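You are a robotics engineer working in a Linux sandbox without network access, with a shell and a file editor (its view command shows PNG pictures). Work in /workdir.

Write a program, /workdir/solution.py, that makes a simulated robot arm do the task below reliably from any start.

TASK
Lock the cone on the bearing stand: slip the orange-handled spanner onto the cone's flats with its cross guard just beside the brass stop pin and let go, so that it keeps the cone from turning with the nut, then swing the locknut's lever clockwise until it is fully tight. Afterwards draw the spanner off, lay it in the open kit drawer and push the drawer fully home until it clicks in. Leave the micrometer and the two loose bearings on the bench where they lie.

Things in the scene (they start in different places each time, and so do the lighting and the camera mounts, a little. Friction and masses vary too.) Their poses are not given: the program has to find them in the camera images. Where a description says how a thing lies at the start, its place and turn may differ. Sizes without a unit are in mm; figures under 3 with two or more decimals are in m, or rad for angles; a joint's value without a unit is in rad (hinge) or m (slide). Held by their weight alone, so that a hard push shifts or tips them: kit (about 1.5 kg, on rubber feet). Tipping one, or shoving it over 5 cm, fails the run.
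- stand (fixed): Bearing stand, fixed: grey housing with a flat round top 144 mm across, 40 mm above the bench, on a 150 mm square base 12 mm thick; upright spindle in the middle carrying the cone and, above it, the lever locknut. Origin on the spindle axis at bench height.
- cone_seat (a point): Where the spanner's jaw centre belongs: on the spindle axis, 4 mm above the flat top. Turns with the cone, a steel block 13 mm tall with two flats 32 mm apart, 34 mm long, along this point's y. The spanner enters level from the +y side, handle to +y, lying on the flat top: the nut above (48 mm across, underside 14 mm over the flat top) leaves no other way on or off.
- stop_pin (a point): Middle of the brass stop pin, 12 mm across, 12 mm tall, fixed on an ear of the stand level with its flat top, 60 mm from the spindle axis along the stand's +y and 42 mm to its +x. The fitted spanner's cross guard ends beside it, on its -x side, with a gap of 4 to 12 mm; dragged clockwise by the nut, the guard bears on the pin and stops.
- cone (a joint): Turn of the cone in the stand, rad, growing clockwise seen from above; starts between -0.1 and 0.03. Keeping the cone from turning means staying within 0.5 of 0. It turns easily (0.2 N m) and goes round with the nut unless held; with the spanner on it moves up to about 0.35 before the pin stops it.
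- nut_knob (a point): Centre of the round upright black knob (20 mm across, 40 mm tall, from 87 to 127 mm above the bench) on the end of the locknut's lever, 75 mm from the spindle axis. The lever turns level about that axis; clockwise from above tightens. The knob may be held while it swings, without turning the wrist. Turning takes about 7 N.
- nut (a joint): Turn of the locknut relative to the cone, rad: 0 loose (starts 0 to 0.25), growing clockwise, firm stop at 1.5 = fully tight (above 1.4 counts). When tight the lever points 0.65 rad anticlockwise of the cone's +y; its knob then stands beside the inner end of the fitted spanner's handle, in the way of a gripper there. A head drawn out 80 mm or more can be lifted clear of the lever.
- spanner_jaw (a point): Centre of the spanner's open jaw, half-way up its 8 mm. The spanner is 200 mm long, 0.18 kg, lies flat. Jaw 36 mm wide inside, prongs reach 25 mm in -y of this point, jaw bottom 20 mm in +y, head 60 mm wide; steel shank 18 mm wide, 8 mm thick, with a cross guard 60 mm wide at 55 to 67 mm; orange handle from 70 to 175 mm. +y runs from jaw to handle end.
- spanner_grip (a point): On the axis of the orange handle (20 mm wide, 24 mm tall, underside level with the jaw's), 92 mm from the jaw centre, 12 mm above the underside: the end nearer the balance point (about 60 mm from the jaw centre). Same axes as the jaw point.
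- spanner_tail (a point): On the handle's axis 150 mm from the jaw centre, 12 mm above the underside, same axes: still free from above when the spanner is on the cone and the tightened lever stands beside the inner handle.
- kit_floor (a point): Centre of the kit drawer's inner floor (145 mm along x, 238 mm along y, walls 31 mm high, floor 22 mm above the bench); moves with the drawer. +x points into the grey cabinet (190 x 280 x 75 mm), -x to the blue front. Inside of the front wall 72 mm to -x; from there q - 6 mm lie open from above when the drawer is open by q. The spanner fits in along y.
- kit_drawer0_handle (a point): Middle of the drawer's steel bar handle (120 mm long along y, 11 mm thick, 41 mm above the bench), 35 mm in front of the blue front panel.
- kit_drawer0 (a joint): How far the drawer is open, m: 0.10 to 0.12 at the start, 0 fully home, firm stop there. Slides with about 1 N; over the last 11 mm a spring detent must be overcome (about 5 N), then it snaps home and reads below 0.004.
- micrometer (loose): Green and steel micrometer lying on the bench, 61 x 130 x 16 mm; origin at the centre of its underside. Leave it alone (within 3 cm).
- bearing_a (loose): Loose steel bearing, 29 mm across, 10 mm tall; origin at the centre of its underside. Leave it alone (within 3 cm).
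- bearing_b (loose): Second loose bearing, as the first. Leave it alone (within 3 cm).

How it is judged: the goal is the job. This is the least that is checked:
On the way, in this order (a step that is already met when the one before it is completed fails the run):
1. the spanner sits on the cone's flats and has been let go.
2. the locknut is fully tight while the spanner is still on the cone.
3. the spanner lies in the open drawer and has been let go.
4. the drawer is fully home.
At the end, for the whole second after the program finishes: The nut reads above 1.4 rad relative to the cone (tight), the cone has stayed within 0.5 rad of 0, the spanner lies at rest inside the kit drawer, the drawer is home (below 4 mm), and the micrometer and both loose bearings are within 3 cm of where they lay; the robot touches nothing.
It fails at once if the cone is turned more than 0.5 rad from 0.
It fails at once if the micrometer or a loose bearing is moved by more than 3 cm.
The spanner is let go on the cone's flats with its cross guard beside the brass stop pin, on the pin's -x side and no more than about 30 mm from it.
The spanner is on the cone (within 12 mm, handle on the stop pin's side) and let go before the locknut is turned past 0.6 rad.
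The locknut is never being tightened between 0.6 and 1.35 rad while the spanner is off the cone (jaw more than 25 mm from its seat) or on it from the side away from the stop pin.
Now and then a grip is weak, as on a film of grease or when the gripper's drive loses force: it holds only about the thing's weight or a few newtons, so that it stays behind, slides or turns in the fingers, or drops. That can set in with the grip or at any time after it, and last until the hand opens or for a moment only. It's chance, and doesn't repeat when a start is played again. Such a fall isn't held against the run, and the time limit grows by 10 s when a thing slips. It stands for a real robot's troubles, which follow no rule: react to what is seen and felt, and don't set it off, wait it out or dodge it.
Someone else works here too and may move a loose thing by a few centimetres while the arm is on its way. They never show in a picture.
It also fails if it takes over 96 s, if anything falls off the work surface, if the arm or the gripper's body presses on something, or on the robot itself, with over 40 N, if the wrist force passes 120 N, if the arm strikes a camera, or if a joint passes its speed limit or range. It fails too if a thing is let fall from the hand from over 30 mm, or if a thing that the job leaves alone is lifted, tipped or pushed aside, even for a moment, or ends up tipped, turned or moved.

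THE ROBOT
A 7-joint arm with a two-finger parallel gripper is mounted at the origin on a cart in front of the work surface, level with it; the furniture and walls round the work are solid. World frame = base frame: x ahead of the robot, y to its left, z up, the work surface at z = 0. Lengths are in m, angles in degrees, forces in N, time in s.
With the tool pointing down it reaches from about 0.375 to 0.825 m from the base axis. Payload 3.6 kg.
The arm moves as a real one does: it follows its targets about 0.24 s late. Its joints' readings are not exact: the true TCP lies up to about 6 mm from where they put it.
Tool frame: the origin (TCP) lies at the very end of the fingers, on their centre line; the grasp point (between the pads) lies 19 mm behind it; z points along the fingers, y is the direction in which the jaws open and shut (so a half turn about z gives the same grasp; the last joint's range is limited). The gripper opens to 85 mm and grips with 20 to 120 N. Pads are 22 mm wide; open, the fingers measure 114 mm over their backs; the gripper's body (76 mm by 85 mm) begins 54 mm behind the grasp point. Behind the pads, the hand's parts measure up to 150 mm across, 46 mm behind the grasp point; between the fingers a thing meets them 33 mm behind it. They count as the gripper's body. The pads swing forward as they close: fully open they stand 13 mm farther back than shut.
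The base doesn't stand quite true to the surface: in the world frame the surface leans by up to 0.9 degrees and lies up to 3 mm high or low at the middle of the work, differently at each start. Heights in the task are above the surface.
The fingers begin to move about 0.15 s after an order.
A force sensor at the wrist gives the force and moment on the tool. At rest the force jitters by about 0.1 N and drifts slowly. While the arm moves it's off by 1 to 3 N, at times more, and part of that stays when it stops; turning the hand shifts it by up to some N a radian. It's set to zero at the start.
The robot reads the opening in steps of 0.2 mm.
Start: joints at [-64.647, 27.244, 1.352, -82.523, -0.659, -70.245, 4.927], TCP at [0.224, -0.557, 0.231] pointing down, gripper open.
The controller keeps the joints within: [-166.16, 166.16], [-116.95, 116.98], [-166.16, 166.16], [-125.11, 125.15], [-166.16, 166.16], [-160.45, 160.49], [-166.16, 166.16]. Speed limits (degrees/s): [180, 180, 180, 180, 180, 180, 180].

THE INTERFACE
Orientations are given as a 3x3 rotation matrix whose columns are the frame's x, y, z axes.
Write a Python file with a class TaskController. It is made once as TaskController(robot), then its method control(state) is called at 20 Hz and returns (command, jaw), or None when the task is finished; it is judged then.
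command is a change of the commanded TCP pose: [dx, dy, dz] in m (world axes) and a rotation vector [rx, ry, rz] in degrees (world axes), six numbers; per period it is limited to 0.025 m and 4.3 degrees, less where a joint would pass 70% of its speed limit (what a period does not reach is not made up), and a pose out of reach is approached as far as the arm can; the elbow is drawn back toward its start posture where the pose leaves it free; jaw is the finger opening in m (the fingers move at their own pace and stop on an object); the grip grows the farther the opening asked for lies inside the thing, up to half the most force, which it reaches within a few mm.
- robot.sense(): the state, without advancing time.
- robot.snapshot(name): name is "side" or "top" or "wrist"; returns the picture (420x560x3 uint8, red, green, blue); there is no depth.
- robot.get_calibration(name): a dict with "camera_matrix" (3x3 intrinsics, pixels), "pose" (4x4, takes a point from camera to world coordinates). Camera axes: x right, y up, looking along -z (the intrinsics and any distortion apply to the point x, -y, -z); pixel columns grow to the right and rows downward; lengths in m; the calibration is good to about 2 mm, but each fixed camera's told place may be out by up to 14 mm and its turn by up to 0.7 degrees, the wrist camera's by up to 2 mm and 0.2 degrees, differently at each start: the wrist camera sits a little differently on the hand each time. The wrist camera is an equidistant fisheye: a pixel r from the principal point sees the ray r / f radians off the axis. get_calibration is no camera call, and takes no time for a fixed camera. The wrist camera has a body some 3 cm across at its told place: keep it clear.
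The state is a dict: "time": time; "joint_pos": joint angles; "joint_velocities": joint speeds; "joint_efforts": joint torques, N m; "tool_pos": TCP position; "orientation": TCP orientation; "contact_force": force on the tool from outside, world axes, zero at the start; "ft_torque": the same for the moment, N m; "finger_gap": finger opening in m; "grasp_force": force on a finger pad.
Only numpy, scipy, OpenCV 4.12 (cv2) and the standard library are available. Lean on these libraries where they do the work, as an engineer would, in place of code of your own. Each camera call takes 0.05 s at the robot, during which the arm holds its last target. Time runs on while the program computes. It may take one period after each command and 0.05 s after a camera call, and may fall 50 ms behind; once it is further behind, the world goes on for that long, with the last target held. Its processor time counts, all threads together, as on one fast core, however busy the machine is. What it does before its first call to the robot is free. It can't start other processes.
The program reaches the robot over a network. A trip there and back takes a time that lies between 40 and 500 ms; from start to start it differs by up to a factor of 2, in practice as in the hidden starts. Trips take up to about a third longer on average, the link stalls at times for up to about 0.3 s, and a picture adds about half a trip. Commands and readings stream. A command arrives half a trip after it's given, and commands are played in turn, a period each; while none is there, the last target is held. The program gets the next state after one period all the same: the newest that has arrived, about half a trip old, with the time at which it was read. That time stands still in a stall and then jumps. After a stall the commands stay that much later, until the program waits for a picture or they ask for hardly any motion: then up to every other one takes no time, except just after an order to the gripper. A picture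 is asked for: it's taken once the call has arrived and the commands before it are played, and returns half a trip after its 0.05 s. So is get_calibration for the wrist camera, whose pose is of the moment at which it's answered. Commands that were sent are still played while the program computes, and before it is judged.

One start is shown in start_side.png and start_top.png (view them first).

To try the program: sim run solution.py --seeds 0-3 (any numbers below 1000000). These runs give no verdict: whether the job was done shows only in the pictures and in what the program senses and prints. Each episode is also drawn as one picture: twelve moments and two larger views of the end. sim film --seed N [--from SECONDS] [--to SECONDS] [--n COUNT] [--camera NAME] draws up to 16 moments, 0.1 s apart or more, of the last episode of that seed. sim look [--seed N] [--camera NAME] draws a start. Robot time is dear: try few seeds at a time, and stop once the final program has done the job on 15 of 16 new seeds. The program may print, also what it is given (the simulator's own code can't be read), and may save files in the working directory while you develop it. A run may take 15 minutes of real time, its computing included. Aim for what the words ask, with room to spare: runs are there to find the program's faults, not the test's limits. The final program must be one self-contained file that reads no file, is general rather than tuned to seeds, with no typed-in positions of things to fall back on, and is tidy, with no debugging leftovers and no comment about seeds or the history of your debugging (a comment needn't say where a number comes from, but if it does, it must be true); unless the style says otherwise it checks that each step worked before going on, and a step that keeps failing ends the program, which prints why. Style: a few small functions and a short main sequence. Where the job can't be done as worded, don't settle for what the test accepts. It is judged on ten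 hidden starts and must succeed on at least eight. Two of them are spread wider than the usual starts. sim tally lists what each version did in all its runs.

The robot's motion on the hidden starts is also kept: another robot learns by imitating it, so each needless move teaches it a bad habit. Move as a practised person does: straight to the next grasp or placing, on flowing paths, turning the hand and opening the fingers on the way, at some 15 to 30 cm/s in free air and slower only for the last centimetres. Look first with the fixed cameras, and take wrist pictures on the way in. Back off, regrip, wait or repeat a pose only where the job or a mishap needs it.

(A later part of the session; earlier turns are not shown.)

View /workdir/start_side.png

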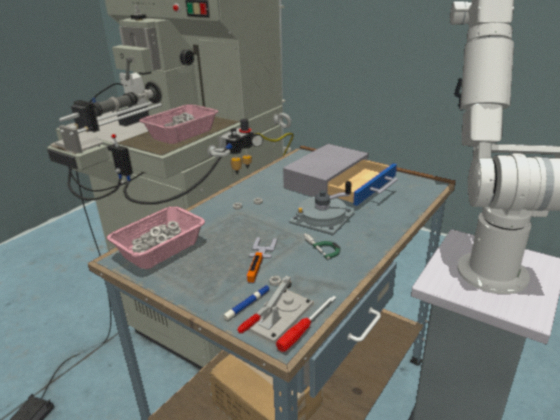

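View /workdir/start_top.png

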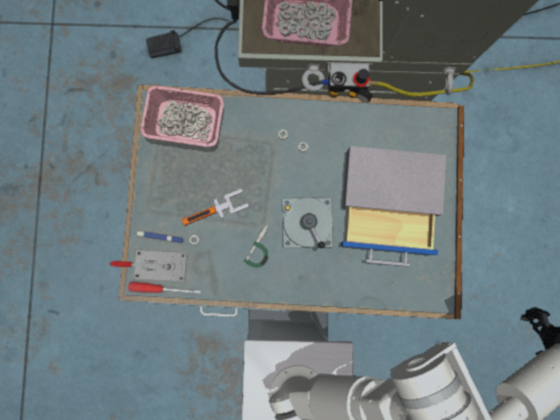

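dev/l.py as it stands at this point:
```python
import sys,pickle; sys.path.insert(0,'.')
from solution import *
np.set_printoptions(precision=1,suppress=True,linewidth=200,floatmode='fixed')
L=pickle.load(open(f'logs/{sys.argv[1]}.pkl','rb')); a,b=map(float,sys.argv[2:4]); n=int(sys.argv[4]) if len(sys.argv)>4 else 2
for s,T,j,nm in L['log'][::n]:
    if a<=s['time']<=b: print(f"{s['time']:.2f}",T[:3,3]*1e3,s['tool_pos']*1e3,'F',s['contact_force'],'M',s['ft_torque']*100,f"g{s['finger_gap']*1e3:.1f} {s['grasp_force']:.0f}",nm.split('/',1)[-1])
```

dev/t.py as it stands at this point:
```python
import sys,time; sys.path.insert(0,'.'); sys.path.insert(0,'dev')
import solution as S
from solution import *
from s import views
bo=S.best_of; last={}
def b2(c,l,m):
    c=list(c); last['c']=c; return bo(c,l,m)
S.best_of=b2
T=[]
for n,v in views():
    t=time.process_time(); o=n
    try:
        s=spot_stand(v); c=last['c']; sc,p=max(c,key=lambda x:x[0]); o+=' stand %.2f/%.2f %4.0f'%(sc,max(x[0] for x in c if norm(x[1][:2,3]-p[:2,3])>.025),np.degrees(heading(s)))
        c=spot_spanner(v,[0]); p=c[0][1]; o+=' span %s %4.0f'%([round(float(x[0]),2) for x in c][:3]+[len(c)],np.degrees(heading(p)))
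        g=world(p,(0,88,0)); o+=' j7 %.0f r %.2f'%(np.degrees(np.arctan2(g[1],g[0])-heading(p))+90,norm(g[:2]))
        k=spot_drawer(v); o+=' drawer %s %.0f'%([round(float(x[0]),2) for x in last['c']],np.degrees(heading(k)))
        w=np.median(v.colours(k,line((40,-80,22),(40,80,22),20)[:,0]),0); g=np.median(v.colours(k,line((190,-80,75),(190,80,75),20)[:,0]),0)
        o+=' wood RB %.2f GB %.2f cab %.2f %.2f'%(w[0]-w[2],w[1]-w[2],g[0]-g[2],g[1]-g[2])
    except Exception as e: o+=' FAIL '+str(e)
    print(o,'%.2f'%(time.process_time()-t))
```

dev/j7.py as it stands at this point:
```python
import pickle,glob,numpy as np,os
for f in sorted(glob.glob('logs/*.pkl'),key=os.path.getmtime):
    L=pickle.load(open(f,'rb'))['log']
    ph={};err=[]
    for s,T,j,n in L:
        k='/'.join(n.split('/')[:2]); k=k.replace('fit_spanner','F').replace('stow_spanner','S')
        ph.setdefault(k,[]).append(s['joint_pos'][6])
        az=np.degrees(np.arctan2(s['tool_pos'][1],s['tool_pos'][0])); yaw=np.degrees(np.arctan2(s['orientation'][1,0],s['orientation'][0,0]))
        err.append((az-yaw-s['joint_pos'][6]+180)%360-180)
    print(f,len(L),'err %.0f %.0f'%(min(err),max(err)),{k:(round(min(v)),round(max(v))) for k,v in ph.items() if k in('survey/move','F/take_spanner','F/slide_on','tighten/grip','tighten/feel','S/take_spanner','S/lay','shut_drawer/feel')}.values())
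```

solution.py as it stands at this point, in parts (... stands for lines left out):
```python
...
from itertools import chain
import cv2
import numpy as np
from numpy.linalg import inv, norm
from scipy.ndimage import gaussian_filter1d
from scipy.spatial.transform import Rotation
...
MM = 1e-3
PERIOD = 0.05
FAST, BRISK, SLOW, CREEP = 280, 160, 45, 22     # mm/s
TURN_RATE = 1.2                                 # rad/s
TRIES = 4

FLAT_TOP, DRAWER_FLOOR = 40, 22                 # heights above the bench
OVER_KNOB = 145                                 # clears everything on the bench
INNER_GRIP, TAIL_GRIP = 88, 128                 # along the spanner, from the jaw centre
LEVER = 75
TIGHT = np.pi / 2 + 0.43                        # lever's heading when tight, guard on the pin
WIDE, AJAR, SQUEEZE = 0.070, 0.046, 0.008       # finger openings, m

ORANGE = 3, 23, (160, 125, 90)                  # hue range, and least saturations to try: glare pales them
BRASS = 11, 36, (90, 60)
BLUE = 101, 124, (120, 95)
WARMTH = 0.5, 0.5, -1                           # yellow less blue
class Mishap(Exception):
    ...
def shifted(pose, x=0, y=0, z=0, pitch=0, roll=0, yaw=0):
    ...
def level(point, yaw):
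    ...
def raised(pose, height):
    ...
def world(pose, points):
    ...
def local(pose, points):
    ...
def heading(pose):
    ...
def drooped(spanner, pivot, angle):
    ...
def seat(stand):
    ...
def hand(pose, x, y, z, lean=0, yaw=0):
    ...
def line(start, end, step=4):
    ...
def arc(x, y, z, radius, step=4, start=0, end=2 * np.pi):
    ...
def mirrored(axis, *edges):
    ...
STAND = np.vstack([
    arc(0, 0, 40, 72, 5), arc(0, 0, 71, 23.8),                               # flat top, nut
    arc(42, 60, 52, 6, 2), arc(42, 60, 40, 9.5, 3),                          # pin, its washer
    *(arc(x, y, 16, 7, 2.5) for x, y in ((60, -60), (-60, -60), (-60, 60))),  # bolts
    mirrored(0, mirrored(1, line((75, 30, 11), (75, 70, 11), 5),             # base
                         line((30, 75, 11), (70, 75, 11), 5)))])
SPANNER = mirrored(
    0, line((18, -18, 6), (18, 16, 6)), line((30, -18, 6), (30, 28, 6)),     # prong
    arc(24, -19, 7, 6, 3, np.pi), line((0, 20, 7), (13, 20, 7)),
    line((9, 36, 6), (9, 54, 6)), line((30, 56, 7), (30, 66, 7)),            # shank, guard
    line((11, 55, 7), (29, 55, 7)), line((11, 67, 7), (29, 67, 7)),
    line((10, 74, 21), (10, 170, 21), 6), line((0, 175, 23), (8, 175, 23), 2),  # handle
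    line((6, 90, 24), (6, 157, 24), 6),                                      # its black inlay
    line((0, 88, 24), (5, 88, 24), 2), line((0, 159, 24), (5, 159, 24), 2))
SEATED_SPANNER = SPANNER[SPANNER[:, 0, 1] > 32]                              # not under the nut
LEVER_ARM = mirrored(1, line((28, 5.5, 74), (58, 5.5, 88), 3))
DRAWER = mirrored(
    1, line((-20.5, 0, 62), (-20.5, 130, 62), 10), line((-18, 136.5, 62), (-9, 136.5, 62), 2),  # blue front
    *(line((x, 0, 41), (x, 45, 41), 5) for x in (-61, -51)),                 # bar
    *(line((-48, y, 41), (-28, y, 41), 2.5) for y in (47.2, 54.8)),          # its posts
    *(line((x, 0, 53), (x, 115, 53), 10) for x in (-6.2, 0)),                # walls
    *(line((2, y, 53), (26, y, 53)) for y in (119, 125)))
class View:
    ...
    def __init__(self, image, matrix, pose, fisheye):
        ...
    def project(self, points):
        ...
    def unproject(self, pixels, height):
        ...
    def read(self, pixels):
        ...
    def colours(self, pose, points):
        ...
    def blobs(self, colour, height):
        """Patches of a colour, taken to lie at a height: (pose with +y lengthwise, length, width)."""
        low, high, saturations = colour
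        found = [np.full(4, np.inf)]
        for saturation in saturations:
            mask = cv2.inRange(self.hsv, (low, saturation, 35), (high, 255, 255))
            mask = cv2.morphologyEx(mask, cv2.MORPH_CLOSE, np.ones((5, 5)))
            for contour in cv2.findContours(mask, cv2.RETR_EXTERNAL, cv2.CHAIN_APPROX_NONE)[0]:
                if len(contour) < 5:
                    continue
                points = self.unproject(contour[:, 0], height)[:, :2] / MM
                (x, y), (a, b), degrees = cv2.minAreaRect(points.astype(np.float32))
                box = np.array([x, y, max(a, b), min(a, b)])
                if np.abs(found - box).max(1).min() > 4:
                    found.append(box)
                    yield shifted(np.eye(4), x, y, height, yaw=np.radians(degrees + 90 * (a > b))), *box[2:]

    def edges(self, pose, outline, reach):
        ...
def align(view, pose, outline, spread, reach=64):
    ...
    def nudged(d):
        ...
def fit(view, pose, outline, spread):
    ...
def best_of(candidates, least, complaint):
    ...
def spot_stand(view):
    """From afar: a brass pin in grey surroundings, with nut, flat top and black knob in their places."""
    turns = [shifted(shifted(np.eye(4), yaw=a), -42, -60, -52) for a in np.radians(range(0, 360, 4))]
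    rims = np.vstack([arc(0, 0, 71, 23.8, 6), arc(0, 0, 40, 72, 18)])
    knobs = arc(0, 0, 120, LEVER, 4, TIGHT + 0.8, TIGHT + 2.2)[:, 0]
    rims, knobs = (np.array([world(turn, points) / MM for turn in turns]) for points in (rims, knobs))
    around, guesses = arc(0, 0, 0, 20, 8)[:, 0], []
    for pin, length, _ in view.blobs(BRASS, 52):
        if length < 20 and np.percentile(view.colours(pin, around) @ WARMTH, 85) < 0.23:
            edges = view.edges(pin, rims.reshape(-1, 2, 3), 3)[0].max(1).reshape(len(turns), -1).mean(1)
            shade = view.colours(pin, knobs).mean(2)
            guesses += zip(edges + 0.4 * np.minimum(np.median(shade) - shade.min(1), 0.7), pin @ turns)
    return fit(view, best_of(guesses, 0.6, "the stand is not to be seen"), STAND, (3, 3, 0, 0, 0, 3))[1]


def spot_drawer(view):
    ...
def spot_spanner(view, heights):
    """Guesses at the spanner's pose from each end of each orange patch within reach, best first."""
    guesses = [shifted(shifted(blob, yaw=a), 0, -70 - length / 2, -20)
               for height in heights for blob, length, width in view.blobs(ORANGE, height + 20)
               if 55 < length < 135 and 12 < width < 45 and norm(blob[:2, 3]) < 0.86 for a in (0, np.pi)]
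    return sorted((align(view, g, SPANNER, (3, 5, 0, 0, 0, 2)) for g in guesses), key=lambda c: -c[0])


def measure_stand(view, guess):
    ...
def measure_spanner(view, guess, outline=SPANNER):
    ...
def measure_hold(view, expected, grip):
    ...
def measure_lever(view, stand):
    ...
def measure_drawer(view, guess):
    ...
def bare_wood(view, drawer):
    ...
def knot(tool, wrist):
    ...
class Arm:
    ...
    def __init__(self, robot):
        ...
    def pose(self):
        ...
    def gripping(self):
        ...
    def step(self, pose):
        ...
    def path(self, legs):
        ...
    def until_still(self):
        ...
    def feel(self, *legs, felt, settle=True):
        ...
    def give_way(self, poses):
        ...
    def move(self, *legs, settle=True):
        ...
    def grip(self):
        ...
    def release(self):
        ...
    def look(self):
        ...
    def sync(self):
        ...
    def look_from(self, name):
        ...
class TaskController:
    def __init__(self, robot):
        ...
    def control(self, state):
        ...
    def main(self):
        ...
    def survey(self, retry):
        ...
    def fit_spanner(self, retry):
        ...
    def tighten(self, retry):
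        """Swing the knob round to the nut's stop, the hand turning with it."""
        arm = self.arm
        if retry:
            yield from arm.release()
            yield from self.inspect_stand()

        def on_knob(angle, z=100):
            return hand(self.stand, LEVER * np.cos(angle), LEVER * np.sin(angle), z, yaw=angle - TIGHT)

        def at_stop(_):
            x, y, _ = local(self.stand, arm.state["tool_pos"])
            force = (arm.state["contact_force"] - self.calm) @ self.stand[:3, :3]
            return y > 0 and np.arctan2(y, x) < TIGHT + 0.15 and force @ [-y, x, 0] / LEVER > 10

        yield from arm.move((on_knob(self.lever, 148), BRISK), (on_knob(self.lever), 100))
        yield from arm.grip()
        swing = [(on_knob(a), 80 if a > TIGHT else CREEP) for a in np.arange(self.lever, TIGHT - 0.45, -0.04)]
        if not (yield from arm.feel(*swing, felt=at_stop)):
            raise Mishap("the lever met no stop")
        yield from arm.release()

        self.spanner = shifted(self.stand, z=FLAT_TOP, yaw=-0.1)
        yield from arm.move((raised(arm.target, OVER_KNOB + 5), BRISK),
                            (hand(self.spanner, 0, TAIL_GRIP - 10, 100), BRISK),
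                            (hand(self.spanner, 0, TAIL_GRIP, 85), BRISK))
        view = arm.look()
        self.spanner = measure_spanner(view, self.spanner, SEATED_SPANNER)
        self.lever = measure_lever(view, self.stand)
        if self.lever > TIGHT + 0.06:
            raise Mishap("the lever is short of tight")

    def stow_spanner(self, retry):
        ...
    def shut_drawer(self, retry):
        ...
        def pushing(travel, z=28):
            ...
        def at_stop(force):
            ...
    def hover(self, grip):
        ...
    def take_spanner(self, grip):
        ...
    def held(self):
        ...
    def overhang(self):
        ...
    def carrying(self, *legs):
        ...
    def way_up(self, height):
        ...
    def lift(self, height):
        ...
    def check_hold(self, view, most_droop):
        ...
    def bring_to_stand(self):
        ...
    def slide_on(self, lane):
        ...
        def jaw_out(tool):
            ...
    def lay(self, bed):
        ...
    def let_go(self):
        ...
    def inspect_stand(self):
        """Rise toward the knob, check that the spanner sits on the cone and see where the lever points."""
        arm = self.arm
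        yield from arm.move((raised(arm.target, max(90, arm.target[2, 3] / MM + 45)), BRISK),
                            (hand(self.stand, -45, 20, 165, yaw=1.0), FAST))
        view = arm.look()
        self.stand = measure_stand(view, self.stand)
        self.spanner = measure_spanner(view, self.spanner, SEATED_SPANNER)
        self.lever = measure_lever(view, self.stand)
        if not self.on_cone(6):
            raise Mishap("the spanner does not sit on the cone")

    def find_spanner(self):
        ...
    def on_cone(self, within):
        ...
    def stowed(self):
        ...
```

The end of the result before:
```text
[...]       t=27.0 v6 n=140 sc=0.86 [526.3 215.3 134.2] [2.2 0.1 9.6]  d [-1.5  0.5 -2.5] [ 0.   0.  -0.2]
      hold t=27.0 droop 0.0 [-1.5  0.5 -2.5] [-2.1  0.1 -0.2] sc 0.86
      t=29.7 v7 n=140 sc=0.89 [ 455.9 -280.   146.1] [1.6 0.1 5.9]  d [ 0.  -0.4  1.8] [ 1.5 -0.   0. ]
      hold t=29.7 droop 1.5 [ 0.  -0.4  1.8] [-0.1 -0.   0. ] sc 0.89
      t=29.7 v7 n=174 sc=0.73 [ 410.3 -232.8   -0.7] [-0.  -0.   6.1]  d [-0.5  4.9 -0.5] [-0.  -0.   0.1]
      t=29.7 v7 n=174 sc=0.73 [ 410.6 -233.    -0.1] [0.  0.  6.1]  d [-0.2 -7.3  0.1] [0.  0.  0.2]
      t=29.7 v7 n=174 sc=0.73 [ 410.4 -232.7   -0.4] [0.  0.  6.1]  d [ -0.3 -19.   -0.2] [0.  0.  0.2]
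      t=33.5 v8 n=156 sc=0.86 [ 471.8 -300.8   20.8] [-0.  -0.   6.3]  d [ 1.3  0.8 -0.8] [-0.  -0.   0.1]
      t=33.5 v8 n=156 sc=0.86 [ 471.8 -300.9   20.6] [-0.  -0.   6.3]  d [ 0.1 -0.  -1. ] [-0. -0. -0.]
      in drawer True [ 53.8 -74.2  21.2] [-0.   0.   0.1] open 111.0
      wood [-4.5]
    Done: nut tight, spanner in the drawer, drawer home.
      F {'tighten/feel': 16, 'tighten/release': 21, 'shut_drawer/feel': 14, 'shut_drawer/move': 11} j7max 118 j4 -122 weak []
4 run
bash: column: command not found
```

```bash
cd /workdir && python3 dev/l.py 501_70 6.2 9.2 2; python3 dev/t.py | awk '{printf "%s %s %s %s%s%s | ", $1,$3,$4,$6,$7,($0~/FAIL/?$0:"")} NR%4==0{print ""}'
```

```text
6.28 [538.1 328.1  39.8] [556.0 318.6  73.0] F [3.3 0.5 0.9] M [-0.3 -4.5 -3.1] g46.0 0 take_spanner/move/feel
6.38 [536.9 328.9  29.1] [550.5 322.0  65.1] F [3.4 0.5 0.7] M [ 1.9 -4.5 -5.4] g46.0 0 take_spanner/move/feel
6.48 [536.8 329.0  20.1] [544.1 326.0  54.1] F [ 3.2 -0.7 -0.2] M [ 2.5 -3.0 -2.9] g46.0 0 take_spanner/move/feel
6.58 [536.8 329.0  13.5] [539.9 328.7  43.5] F [ 3.5 -1.2 -1.0] M [ 0.8 -3.0 -2.8] g46.0 0 take_spanner/move/feel
6.68 [536.8 329.0   9.3] [537.5 330.1  33.2] F [ 3.1  0.7 -0.2] M [ 2.5 -2.8 -4.2] g46.0 0 take_spanner/move/feel
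6.78 [536.8 329.0   7.1] [536.6 330.4  25.0] F [ 3.2  0.7 -0.0] M [ 1.7 -2.7 -3.9] g46.0 0 take_spanner/move/feel
6.88 [536.8 329.0   6.3] [536.5 329.9  17.8] F [ 3.1 -0.3 -0.1] M [ 0.3 -3.7 -4.3] g46.0 0 take_spanner/move/feel
6.98 [536.8 329.0   6.2] [536.2 330.1  12.3] F [ 3.1 -0.0  0.3] M [ 1.1 -2.9 -4.5] g46.0 0 take_spanner/move/feel
7.08 [536.8 329.0   6.2] [536.1 330.3   9.3] F [ 3.3 -0.2 -0.2] M [ 1.5 -4.1 -3.2] g46.0 0 take_spanner/move/feel
7.17 [536.8 329.0   6.2] [536.0 330.4   7.7] F [3.7 0.1 0.2] M [ 0.8 -3.9 -3.1] g46.0 0 take_spanner/move/feel
7.28 [536.8 329.0   6.2] [536.0 330.5   6.9] F [ 3.4 -0.1  0.1] M [ 0.6 -3.6 -3.0] g46.0 0 take_spanner/grip
7.38 [536.8 329.0   6.2] [535.8 330.5   6.4] F [ 3.3 -0.3  0.0] M [ 1.0 -3.7 -3.3] g46.0 0 take_spanner/grip
7.48 [536.8 329.0   6.2] [535.7 330.4   6.2] F [ 3.4 -0.1  0.3] M [ 1.4 -3.8 -3.3] g41.2 0 take_spanner/grip
7.58 [536.8 329.0   6.2] [535.5 330.3   6.0] F [ 3.6 -0.1 -0.2] M [ 1.0 -4.2 -3.1] g27.7 0 take_spanner/grip
7.67 [536.8 329.0   6.2] [535.7 330.3   6.2] F [ 2.3  0.7 14.0] M [ 3.8 -2.5 -4.0] g18.6 64 take_spanner/grip
7.78 [536.8 329.0   7.9] [535.7 330.3   6.2] F [3.0 0.6 7.0] M [  0.3 -14.9  -3.3] g18.6 63 bring_to_stand/lift/move/feel
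7.88 [536.8 329.0  14.9] [535.6 330.3   6.2] F [4.3 0.9 4.2] M [  9.7 -33.8   0.1] g18.6 62 bring_to_stand/lift/move/feel
7.97 [536.8 329.0  29.8] [535.4 330.2   6.2] F [4.3 0.7 3.9] M [  7.3 -33.8   0.2] g18.6 62 bring_to_stand/lift/move/feel
8.07 [536.8 329.0  48.4] [534.5 329.7   6.4] F [4.1 0.6 0.9] M [  8.0 -23.4  -2.6] g18.6 62 bring_to_stand/lift/move/feel
8.18 [536.8 329.0  63.0] [532.8 328.7  10.4] F [ 3.6  0.0 -3.0] M [ 0.2 -3.3 -4.1] g18.6 60 bring_to_stand/lift/move/feel
8.28 [536.8 329.0  69.7] [534.1 329.5  23.4] F [ 3.3  0.0 -2.2] M [ 8.5 -6.5 -4.1] g18.6 59 bring_to_stand/lift/move/feel
8.38 [536.8 329.0  71.2] [535.3 330.2  39.6] F [ 3.5  0.6 -1.3] M [ 7.9 -6.3 -2.5] g18.6 59 bring_to_stand/lift/move/feel
8.63 [536.0 327.1  71.6] [535.9 330.6  65.6] F [ 3.3  0.1 -1.9] M [ 6.6 -5.4 -4.3] g18.6 59 bring_to_stand/move/feel
8.72 [532.9 318.9  73.5] [535.8 330.5  68.3] F [ 3.0  0.3 -2.3] M [ 7.6 -6.3 -3.8] g18.6 59 bring_to_stand/move/feel
8.82 [526.2 301.5  77.3] [535.6 330.3  69.8] F [ 3.3 -0.1 -2.4] M [ 6.7 -4.6 -4.1] g18.6 59 bring_to_stand/move/feel
8.93 [517.1 277.8  82.5] [535.3 329.8  72.3] F [ 3.6  1.0 -1.7] M [ 15.4 -12.9  -1.8] g18.6 59 bring_to_stand/move/feel
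9.03 [507.6 252.9  87.5] [530.2 322.8  74.2] F [ 3.6  1.1 -2.7] M [12.7 -7.1 -4.3] g18.6 59 bring_to_stand/move/feel
9.12 [499.8 232.5  89.5] [524.5 310.9  77.4] F [ 3.6  0.6 -3.5] M [18.4 -5.4 -3.1] g18.6 59 bring_to_stand/move/feel
g00 0.92/0.48 -14 [0.83,0.45, | g01 0.91/0.49 -12 [0.81,0.81, | g02 0.86/0.66 15 [0.79,0.47, | g03 0.95/0.94 99 [0.82,0.54, | 
g04 0.92/0.67 -14 [0.82,0.81, | g05 0.93/0.72 -7 [0.82,0.82, | g06 0.98/0.54 -2 [0.81,0.8, | g07 0.98/0.47 -7 [0.81,0.45, | 
g08 0.97/0.74 9 [0.82,0.47, | g09 0.98/0.74 10 [0.83,0.82, | g10 0.88/0.57 -10 [0.8,0.46, | g11 0.88/0.52 -13 [0.85,0.53, | 
g12 1.03/0.44 -9 [0.84,0.51, | g13 0.91/0.46 -6 [0.83,0.45, | g14 0.90/0.58 12 [0.83,0.82, | g15 0.90/0.43 -15 [0.81,0.81, | 
g16 0.89/0.54 3 [0.84,0.47, | 200 0.92/0.83 -10 [0.8,0.46, | 201 0.97/0.32 2 [0.82,0.82, | 202 0.93/0.64 6 [0.81,0.81, | 
203 0.85/0.71 -8 [0.83,0.5, | 204 0.93/0.92 96 [0.83,0.47, | 205 0.89/0.61 -9 [0.84,0.54, | 206 0.80/0.52 -6 [0.8,0.47, | 
207 0.93/0.73 2 [0.84,0.52, | 208 0.94/0.69 1 [0.8,0.47, | 209 0.96/0.38 -14 [0.83,0.5, | 210 0.94/0.65 6 [0.85,0.54, | 
211 1.00/0.92 6 [0.81,0.49, | 212 0.94/0.84 99 [0.75,0.46, | 213 0.97/0.93 -2 [0.82,0.82, | 214 0.90/0.52 -9 [0.81,0.43, | 
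215 0.98/0.62 11 [0.82,0.81, | 216 0.88/0.55 3 [0.83,0.83, | 217 0.89/0.78 7 [0.81,0.81, | 218 0.99/0.95 99 [0.82,0.81, | 
219 0.86/0.67 18 [0.81,0.45, | 220 0.87/0.72 16 [0.83,0.83, | 221 0.85/0.54 8 [0.79,0.44, | 222 0.86/0.32 12 [0.81,0.81, | 
223 0.92/0.89 -5 [0.8,0.8, | 224 0.95/0.64 -11 [0.8,0.79, | 225 0.90/0.59 -7 [0.81,0.58, | 226 0.88/0.57 11 [0.81,0.81, | 
227 0.94/0.43 -2 [0.82,0.43, | 228 0.94/0.75 -6 [0.83,0.83, | 229 0.85/0.50 -4 [0.81,0.8, | 230 0.97/0.67 17 [0.83,0.83, | 
231 0.89/0.31 -1 [0.75,0.49, | 232 0.89/0.63 -8 [0.83,0.83, | 233 0.99/0.72 0 [0.84,0.52, | 234 0.90/0.86 86 [0.84,0.55, | 
235 0.88/0.68 -14 [0.78,0.78, | 236 0.95/0.70 10 [0.83,0.53, | 237 0.90/0.89 9 [0.82,0.82, | 238 0.93/0.89 99 [0.85,0.85, | 
239 0.95/0.75 -3 [0.82,0.82, | 240 0.94/0.50 -0 [0.81,0.81, | 241 0.96/0.49 -3 [0.82,0.82, | 242 0.87/0.25 -9 [0.81,0.44, | 
243 0.99/0.49 13 [0.81,0.48, | 244 0.93/0.76 5 [0.85,0.45, | 245 0.92/0.90 96 [0.8,0.43, | 246 0.96/0.62 7 [0.83,0.48, | 
247 0.92/0.67 3 [0.76,0.46, | 248 0.94/0.81 10 [0.8,0.8, | 249 0.84/0.62 -12 [0.81,0.45, | 250 0.88/0.77 -6 [0.8,0.8, | 
251 0.89/0.67 -3 [0.83,0.45, | 252 0.96/0.88 3 [0.84,0.84, | 253 0.84/0.46 7 [0.79,0.79, | 254 0.97/0.46 -9 [0.84,0.84, | 
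255 0.98/0.97 99 [0.84,0.83, | 256 0.89/0.58 1 [0.81,0.47, | 257 0.93/0.62 15 [0.82,0.53, | 258 0.92/0.68 -12 [0.84,0.55, | 
259 0.93/0.82 8 [0.84,0.45, | 260 0.98/0.36 -13 [0.83,0.82, | 261 0.91/0.82 -9 [0.81,0.44, | 262 0.95/0.83 11 [0.82,0.81, | 
263 0.94/0.63 3 [0.84,0.45, | 264 0.99/0.49 -15 [0.83,0.51, | 265 0.90/0.67 9 [0.83,0.52, | 266 0.90/0.54 -5 [0.78,0.45, | 
267 0.92/0.59 -15 [0.84,0.61, | 268 0.89/0.88 1 [0.84,0.84, | 269 0.88/0.52 12 [0.81,0.47, | 270 0.97/0.54 -8 [0.83,0.83, | 
271 0.96/0.43 -5 [0.82,0.55, | 272 0.92/0.86 87 [0.78,0.51, | 273 0.95/0.64 12 [0.81,0.81, | 274 0.87/0.74 11 [0.77,0.51, | 
275 0.87/0.36 -11 [0.78,0.77, | 276 0.95/0.70 11 [0.82,0.82, | 277 0.83/0.22 -14 [0.82,0.44, | 278 0.94/0.90 95 [0.83,0.45, | 
279 0.89/0.74 -8 [0.81,0.47, |
```

```bash
cd /workdir && python3 - <<'E'
s=open('solution.py').read()
def rep(a,b):
    global s
    assert s.count(a)==1,a
    s=s.replace(a,b)
rep("@ WARMTH, 85) < 0.23:","@ WARMTH, 85) < 0.2:")
rep('''from each end of each orange patch within reach, best first''','''from each end of each orange patch, best first''')
rep(''' and norm(blob[:2, 3]) < 0.86 for a''',''' for a''')
rep('''        """Patches of a colour, taken to lie at a height: (pose with +y lengthwise, length, width)."""''',
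    '''        """Patches of a colour within reach, taken to lie at a height: (pose, +y lengthwise; length; width)."""''')
rep("if np.abs(found - box).max(1).min() > 4:","if np.hypot(x, y) < REACH and np.abs(found - box).max(1).min() > 4:")
rep("LEVER = 75\n","LEVER, REACH = 75, 840                          # from the spindle, from the robot's base\n")
rep('''        self.spanner = measure_spanner(view, self.spanner, SEATED_SPANNER)
        self.lever = measure_lever(view, self.stand)
        if not self.on_cone(6):''','''        self.spanner = measure_spanner(view, seat(self.stand), SEATED_SPANNER)
        self.lever = measure_lever(view, self.stand)
        if not self.on_cone(7):''')
open('solution.py','w').write(s)
E
python3 dev/t.py | awk '{printf "%s %s %s %s%s%s | ", $1,$3,$4,$6,$7,($0~/FAIL/?$0:"")} NR%5==0{print ""}'
cat > dev/e.py <<'E'
import sys,pickle,glob,os,time; sys.path.insert(0,'.')
from solution import *
np.set_printoptions(precision=1,suppress=True,linewidth=250)
for f in sorted(glob.glob('logs/*.pkl'),key=os.path.getmtime):
    L=pickle.load(open(f,'rb')); F=[x for x in L['fits'] if len(x[3])==284 and x[0]>0]
    if not F: continue
    k,_,S,*_=F[0]; t,im,K,P,tool=L['views'][k]; v=View(im,K,P,True); t0=time.process_time()
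    S=measure_stand(v,S); p=measure_spanner(v,seat(S),SEATED_SPANNER); print(f,local(seat(S),p[:3,3]),np.degrees(heading(inv(seat(S))@p)).round(1),round(time.process_time()-t0,2))
E
python3 dev/e.py
```

```text
g00 0.92/0.48 -14 [0.83,0.45, | g01 0.91/0.49 -12 [0.81,0.81, | g02 0.86/0.62 15 [0.79,0.47, | g03 0.94/0.24 4 [0.82,0.54, | g04 0.92/0.49 -14 [0.82,0.81, | 
g05 0.93/0.63 -7 [0.82,0.82, | g06 0.98/0.54 -2 [0.81,0.8, | g07 0.98/0.47 -7 [0.81,0.45, | g08 0.97/0.55 9 [0.82,0.47, | g09 0.98/0.59 10 [0.83,0.82, | 
g10 0.88/0.34 -10 [0.8,0.46, | g11 0.88/0.52 -13 [0.85,0.53, | g12 1.03/0.44 -9 [0.84,0.51, | g13 0.91/0.46 -6 [0.83,0.45, | g14 0.90/0.36 12 [0.83,0.82, | 
g15 0.90/0.43 -15 [0.81,0.81, | g16 0.89/0.54 3 [0.84,0.47, | 200 0.92/0.46 -10 [0.8,0.46, | 201 0.97/0.32 2 [0.82,0.82, | 202 0.93/0.41 6 [0.81,0.81, | 
203 0.85/0.62 -8 [0.83,0.5, | 204 0.92/0.37 -8 [0.83,0.47, | 205 0.89/0.45 -9 [0.84,0.54, | 206 0.80/0.52 -6 [0.8,0.47, | 207 0.93/0.73 2 [0.84,0.52, | 
208 0.94/0.49 1 [0.8,0.47, | 209 0.96/0.38 -14 [0.83,0.5, | 210 0.94/0.65 6 [0.85,0.54, | 211 1.00/0.54 6 [0.81,0.49, | 212 0.84/0.34 10 [0.75,0.46, | 
213 0.97/0.47 -2 [0.82,0.82, | 214 0.90/0.52 -9 [0.81,0.43, | 215 0.98/0.62 11 [0.82,0.81, | 216 0.88/0.55 3 [0.83,0.83, | 217 0.89/0.47 7 [0.81,0.81, | 
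218 0.95/0.46 5 [0.82,0.81, | 219 0.86/0.34 18 [0.81,0.45, | 220 0.87/0.63 16 [0.83,0.83, | 221 0.85/0.54 8 [0.79,0.44, | 222 0.86/0.32 12 [0.81,0.81, | 
223 0.92/0.67 -5 [0.8,0.8, | 224 0.95/0.64 -11 [0.8,0.79, | 225 0.90/0.56 -7 [0.81,0.58, | 226 0.88/0.26 11 [0.81,0.81, | 227 0.94/0.43 -2 [0.82,0.43, | 
228 0.94/0.48 -6 [0.83,0.83, | 229 0.85/0.50 -4 [0.81,0.8, | 230 0.97/0.67 17 [0.83,0.83, | 231 0.89/0.31 -1 [0.75,0.49, | 232 0.89/0.21 -8 [0.83,0.83, | 
233 0.99/0.72 0 [0.84,0.52, | 234 0.86/0.51 -4 [0.84,0.55, | 235 0.88/0.35 -14 [0.78,0.78, | 236 0.95/0.43 10 [0.83,0.53, | 237 0.90/0.31 9 [0.82,0.82, | 
238 0.89/0.49 4 [0.85,0.85, | 239 0.95/0.75 -3 [0.82,0.82, | 240 0.94/0.50 -0 [0.81,0.81, | 241 0.96/0.49 -3 [0.82,0.82, | 242 0.87/0.25 -9 [0.81,0.44, | 
243 0.99/0.49 13 [0.81,0.48, | 244 0.93/0.49 5 [0.85,0.45, | 245 0.90/0.44 -10 [0.8,0.43, | 246 0.96/0.41 7 [0.83,0.48, | 247 0.92/0.37 3 [0.76,0.46, | 
248 0.94/0.48 10 [0.8,0.8, | 249 0.84/0.37 -12 [0.81,0.45, | 250 0.88/0.45 -6 [0.8,0.8, | 251 0.89/0.65 -3 [0.83,0.45, | 252 0.96/0.60 3 [0.84,0.84, | 
253 0.84/0.46 7 [0.79,0.79, | 254 0.97/0.46 -9 [0.84,0.84, | 255 0.97/0.48 4 [0.84,0.83, | 256 0.89/0.53 1 [0.81,0.47, | 257 0.93/0.57 15 [0.82,0.53, | 
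258 0.92/0.49 -12 [0.84,0.55, | 259 0.93/0.52 8 [0.84,0.45, | 260 0.98/0.36 -13 [0.83,0.82, | 261 0.91/0.51 -9 [0.81,0.44, | 262 0.95/0.62 11 [0.82,0.81, | 
263 0.94/0.63 3 [0.84,0.45, | 264 0.99/0.49 -15 [0.83,0.51, | 265 0.90/0.30 9 [0.83,0.52, | 266 0.90/0.27 -5 [0.78,0.45, | 267 0.92/0.59 -15 [0.84,0.61, | 
268 0.89/0.43 1 [0.84,0.84, | 269 0.88/0.52 12 [0.81,0.47, | 270 0.97/0.54 -8 [0.83,0.83, | 271 0.96/0.43 -5 [0.82,0.55, | 272 0.86/0.34 8 [0.78,0.51, | 
273 0.95/0.59 12 [0.81,0.81, | 274 0.87/0.74 11 [0.77,0.51, | 275 0.87/0.36 -11 [0.78,0.77, | 276 0.95/0.70 11 [0.82,0.82, | 277 0.83/0.22 -14 [0.82,0.44, | 
278 0.90/0.55 5 [0.83,0.45, | 279 0.89/0.56 -8 [0.81,0.47, | logs/522_7.pkl [-0.6 -2.   4. ] -0.3 0.41
Traceback (most recent call last):
  File "/workdir/dev/e.py", line 8, in <module>
    S=measure_stand(v,S); p=measure_spanner(v,seat(S),SEATED_SPANNER); print(f,local(seat(S),p[:3,3]),np.degrees(heading(inv(seat(S))@p)).round(1),round(time.process_time()-t0,2))
  File "/workdir/solution.py", line 275, in measure_stand
    return best_of(found, 0.45, "the stand is not where the top camera showed it")
  File "/workdir/solution.py", line 234, in best_of
    raise Mishap(complaint)
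solution.Mishap: the stand is not where the top camera showed it
```

```bash
cd /workdir && cat > dev/e.py <<'E'
import sys,pickle,glob,os,time; sys.path.insert(0,'.')
from solution import *
np.set_printoptions(precision=1,suppress=True,linewidth=250)
for f in sorted(glob.glob('logs/*.pkl'),key=os.path.getmtime):
    L=pickle.load(open(f,'rb'))
    for k in sorted({x[0] for x in L['fits'] if len(x[3])==284 and x[0]>=0}):
        _,_,S,_,sc,_=max((x for x in L['fits'] if len(x[3])==284 and x[0]==k),key=lambda x:x[4]); t,im,K,P,tool=L['views'][k]; v=View(im,K,P,True); t0=time.process_time()
        pin=world(S,(42,60,50)); o=f'{f} v{k} {sc:.2f} '+str([(round(l),round(w),round(norm(b[:3,3]-pin)*1e3)) for b,l,w in v.blobs(BRASS,50) if norm(b[:3,3]-pin)<.05 and l>5])
        try:
            S=measure_stand(v,S)
            if k: p=measure_spanner(v,seat(S),SEATED_SPANNER); o+=f' {local(seat(S),p[:3,3])} {np.degrees(heading(inv(seat(S))@p)):.1f}'
        except Mishap as m: o+=' FAIL '+str(m)
        print(o,round(time.process_time()-t0,2))
E
python3 dev/e.py
```

```text
logs/522_7.pkl v0 0.64 [(15, 12, 2)] 0.16
logs/522_7.pkl v3 0.66 [(14, 12, 1)] [-0.6 -2.   4. ] -0.3 0.38
logs/664_25.pkl v0 0.65 [(15, 12, 3)] 0.16
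logs/664_25.pkl v3 0.68 [(13, 11, 3)] [ 1.3 -2.3  2.6] -1.5 0.38
logs/616_15.pkl v0 0.62 [(13, 11, 1)] 0.15
logs/616_15.pkl v3 0.64 [(11, 11, 1)] [-0.7 -1.6 -0.8] 0.0 0.5
logs/606_-27.pkl v0 0.63 [(15, 12, 1)] 0.16
logs/606_-27.pkl v3 0.63 [(14, 12, 1)] [-1.7  0.4  0.1] -0.5 0.4
logs/622_3.pkl v0 0.59 [(15, 11, 5)] 0.14
logs/622_3.pkl v3 0.62 [(13, 12, 4)] [-0.4  0.1  0.5] -0.1 0.51
logs/628_160.pkl v0 0.67 [(15, 12, 1)] 0.16
logs/628_160.pkl v3 0.67 [(14, 11, 1)] [-1.6  1.  -2.4] -0.2 0.55
logs/668_34.pkl v0 0.61 [(14, 11, 1)] 0.16
logs/668_34.pkl v3 0.62 [(14, 11, 1)] [-0.8 -0.4  0.4] 0.1 0.39
logs/590_-37.pkl v0 0.59 [(14, 12, 1)] 0.14
logs/590_-37.pkl v3 0.59 [(14, 12, 1)] [-1.2  1.9 -1.8] -0.8 0.4
logs/663_36.pkl v0 0.69 [(14, 12, 3)] 0.15
logs/663_36.pkl v3 0.68 [(14, 12, 3)] [-2.   2.3 -0.6] -0.5 0.49
logs/668_33.pkl v0 0.60 [(13, 12, 1)] 0.17
logs/668_33.pkl v3 0.65 [(14, 11, 1)] [-1.  -0.8  0.5] -0.1 0.39
logs/540_35.pkl v0 0.61 [(16, 12, 3)] 0.15
logs/540_35.pkl v3 0.66 [(14, 12, 3)] [-0.2 -0.8 -0.9] -0.2 0.42
logs/586_15.pkl v0 0.63 [(14, 11, 4)] 0.16
logs/586_15.pkl v3 0.62 [(13, 11, 2)] [-1.6 -0.1  1.7] -0.6 0.47
logs/669_36.pkl v0 0.60 [(13, 12, 1)] 0.16
logs/669_36.pkl v6 0.63 [(14, 11, 1)] [-1.2 -0.7 -1. ] -0.2 0.4
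logs/665_35.pkl v0 0.69 [(14, 12, 3)] 0.15
logs/665_35.pkl v6 0.70 [(14, 12, 3)] [-1.7 -0.4  0.5] -1.1 0.48
logs/502_71.pkl v0 0.65 [(15, 12, 1)] 0.17
logs/502_71.pkl v3 0.66 [(14, 12, 1)] [-1.5 -3.   6.1] -0.3 0.39
logs/624_78.pkl v0 0.56 [(15, 12, 4)] 0.16
logs/624_78.pkl v3 0.62 [(13, 12, 2)] [-0.3 -0.5  2.8] -0.3 0.38
logs/567_54.pkl v0 0.61 [(13, 11, 1)] 0.16
logs/567_54.pkl v4 0.63 [(14, 11, 1)] [-1.8 -2.2  1.5] -0.3 0.43
logs/501_70.pkl v0 0.56 [(16, 11, 1)] 0.16
logs/501_70.pkl v4 0.58 [(14, 12, 1)] [-1.2 -1.   1. ] -0.4 0.41
logs/583_20.pkl v0 0.65 [(15, 12, 1)] 0.15
logs/583_20.pkl v4 0.68 [(14, 12, 1)] [-0.2 -3.5  3.8] 0.0 0.5
logs/541_98.pkl v0 0.67 [(11, 11, 1)] 0.14
logs/541_98.pkl v4 0.66 [(13, 12, 1)] [-1.3 -2.7  6.2] -0.9 0.52
logs/605_32.pkl v0 0.64 [(14, 12, 1)] 0.11
logs/605_32.pkl v4 0.66 [(14, 11, 3)] [-0.6 -1.4  0.4] 0.5 0.58
```

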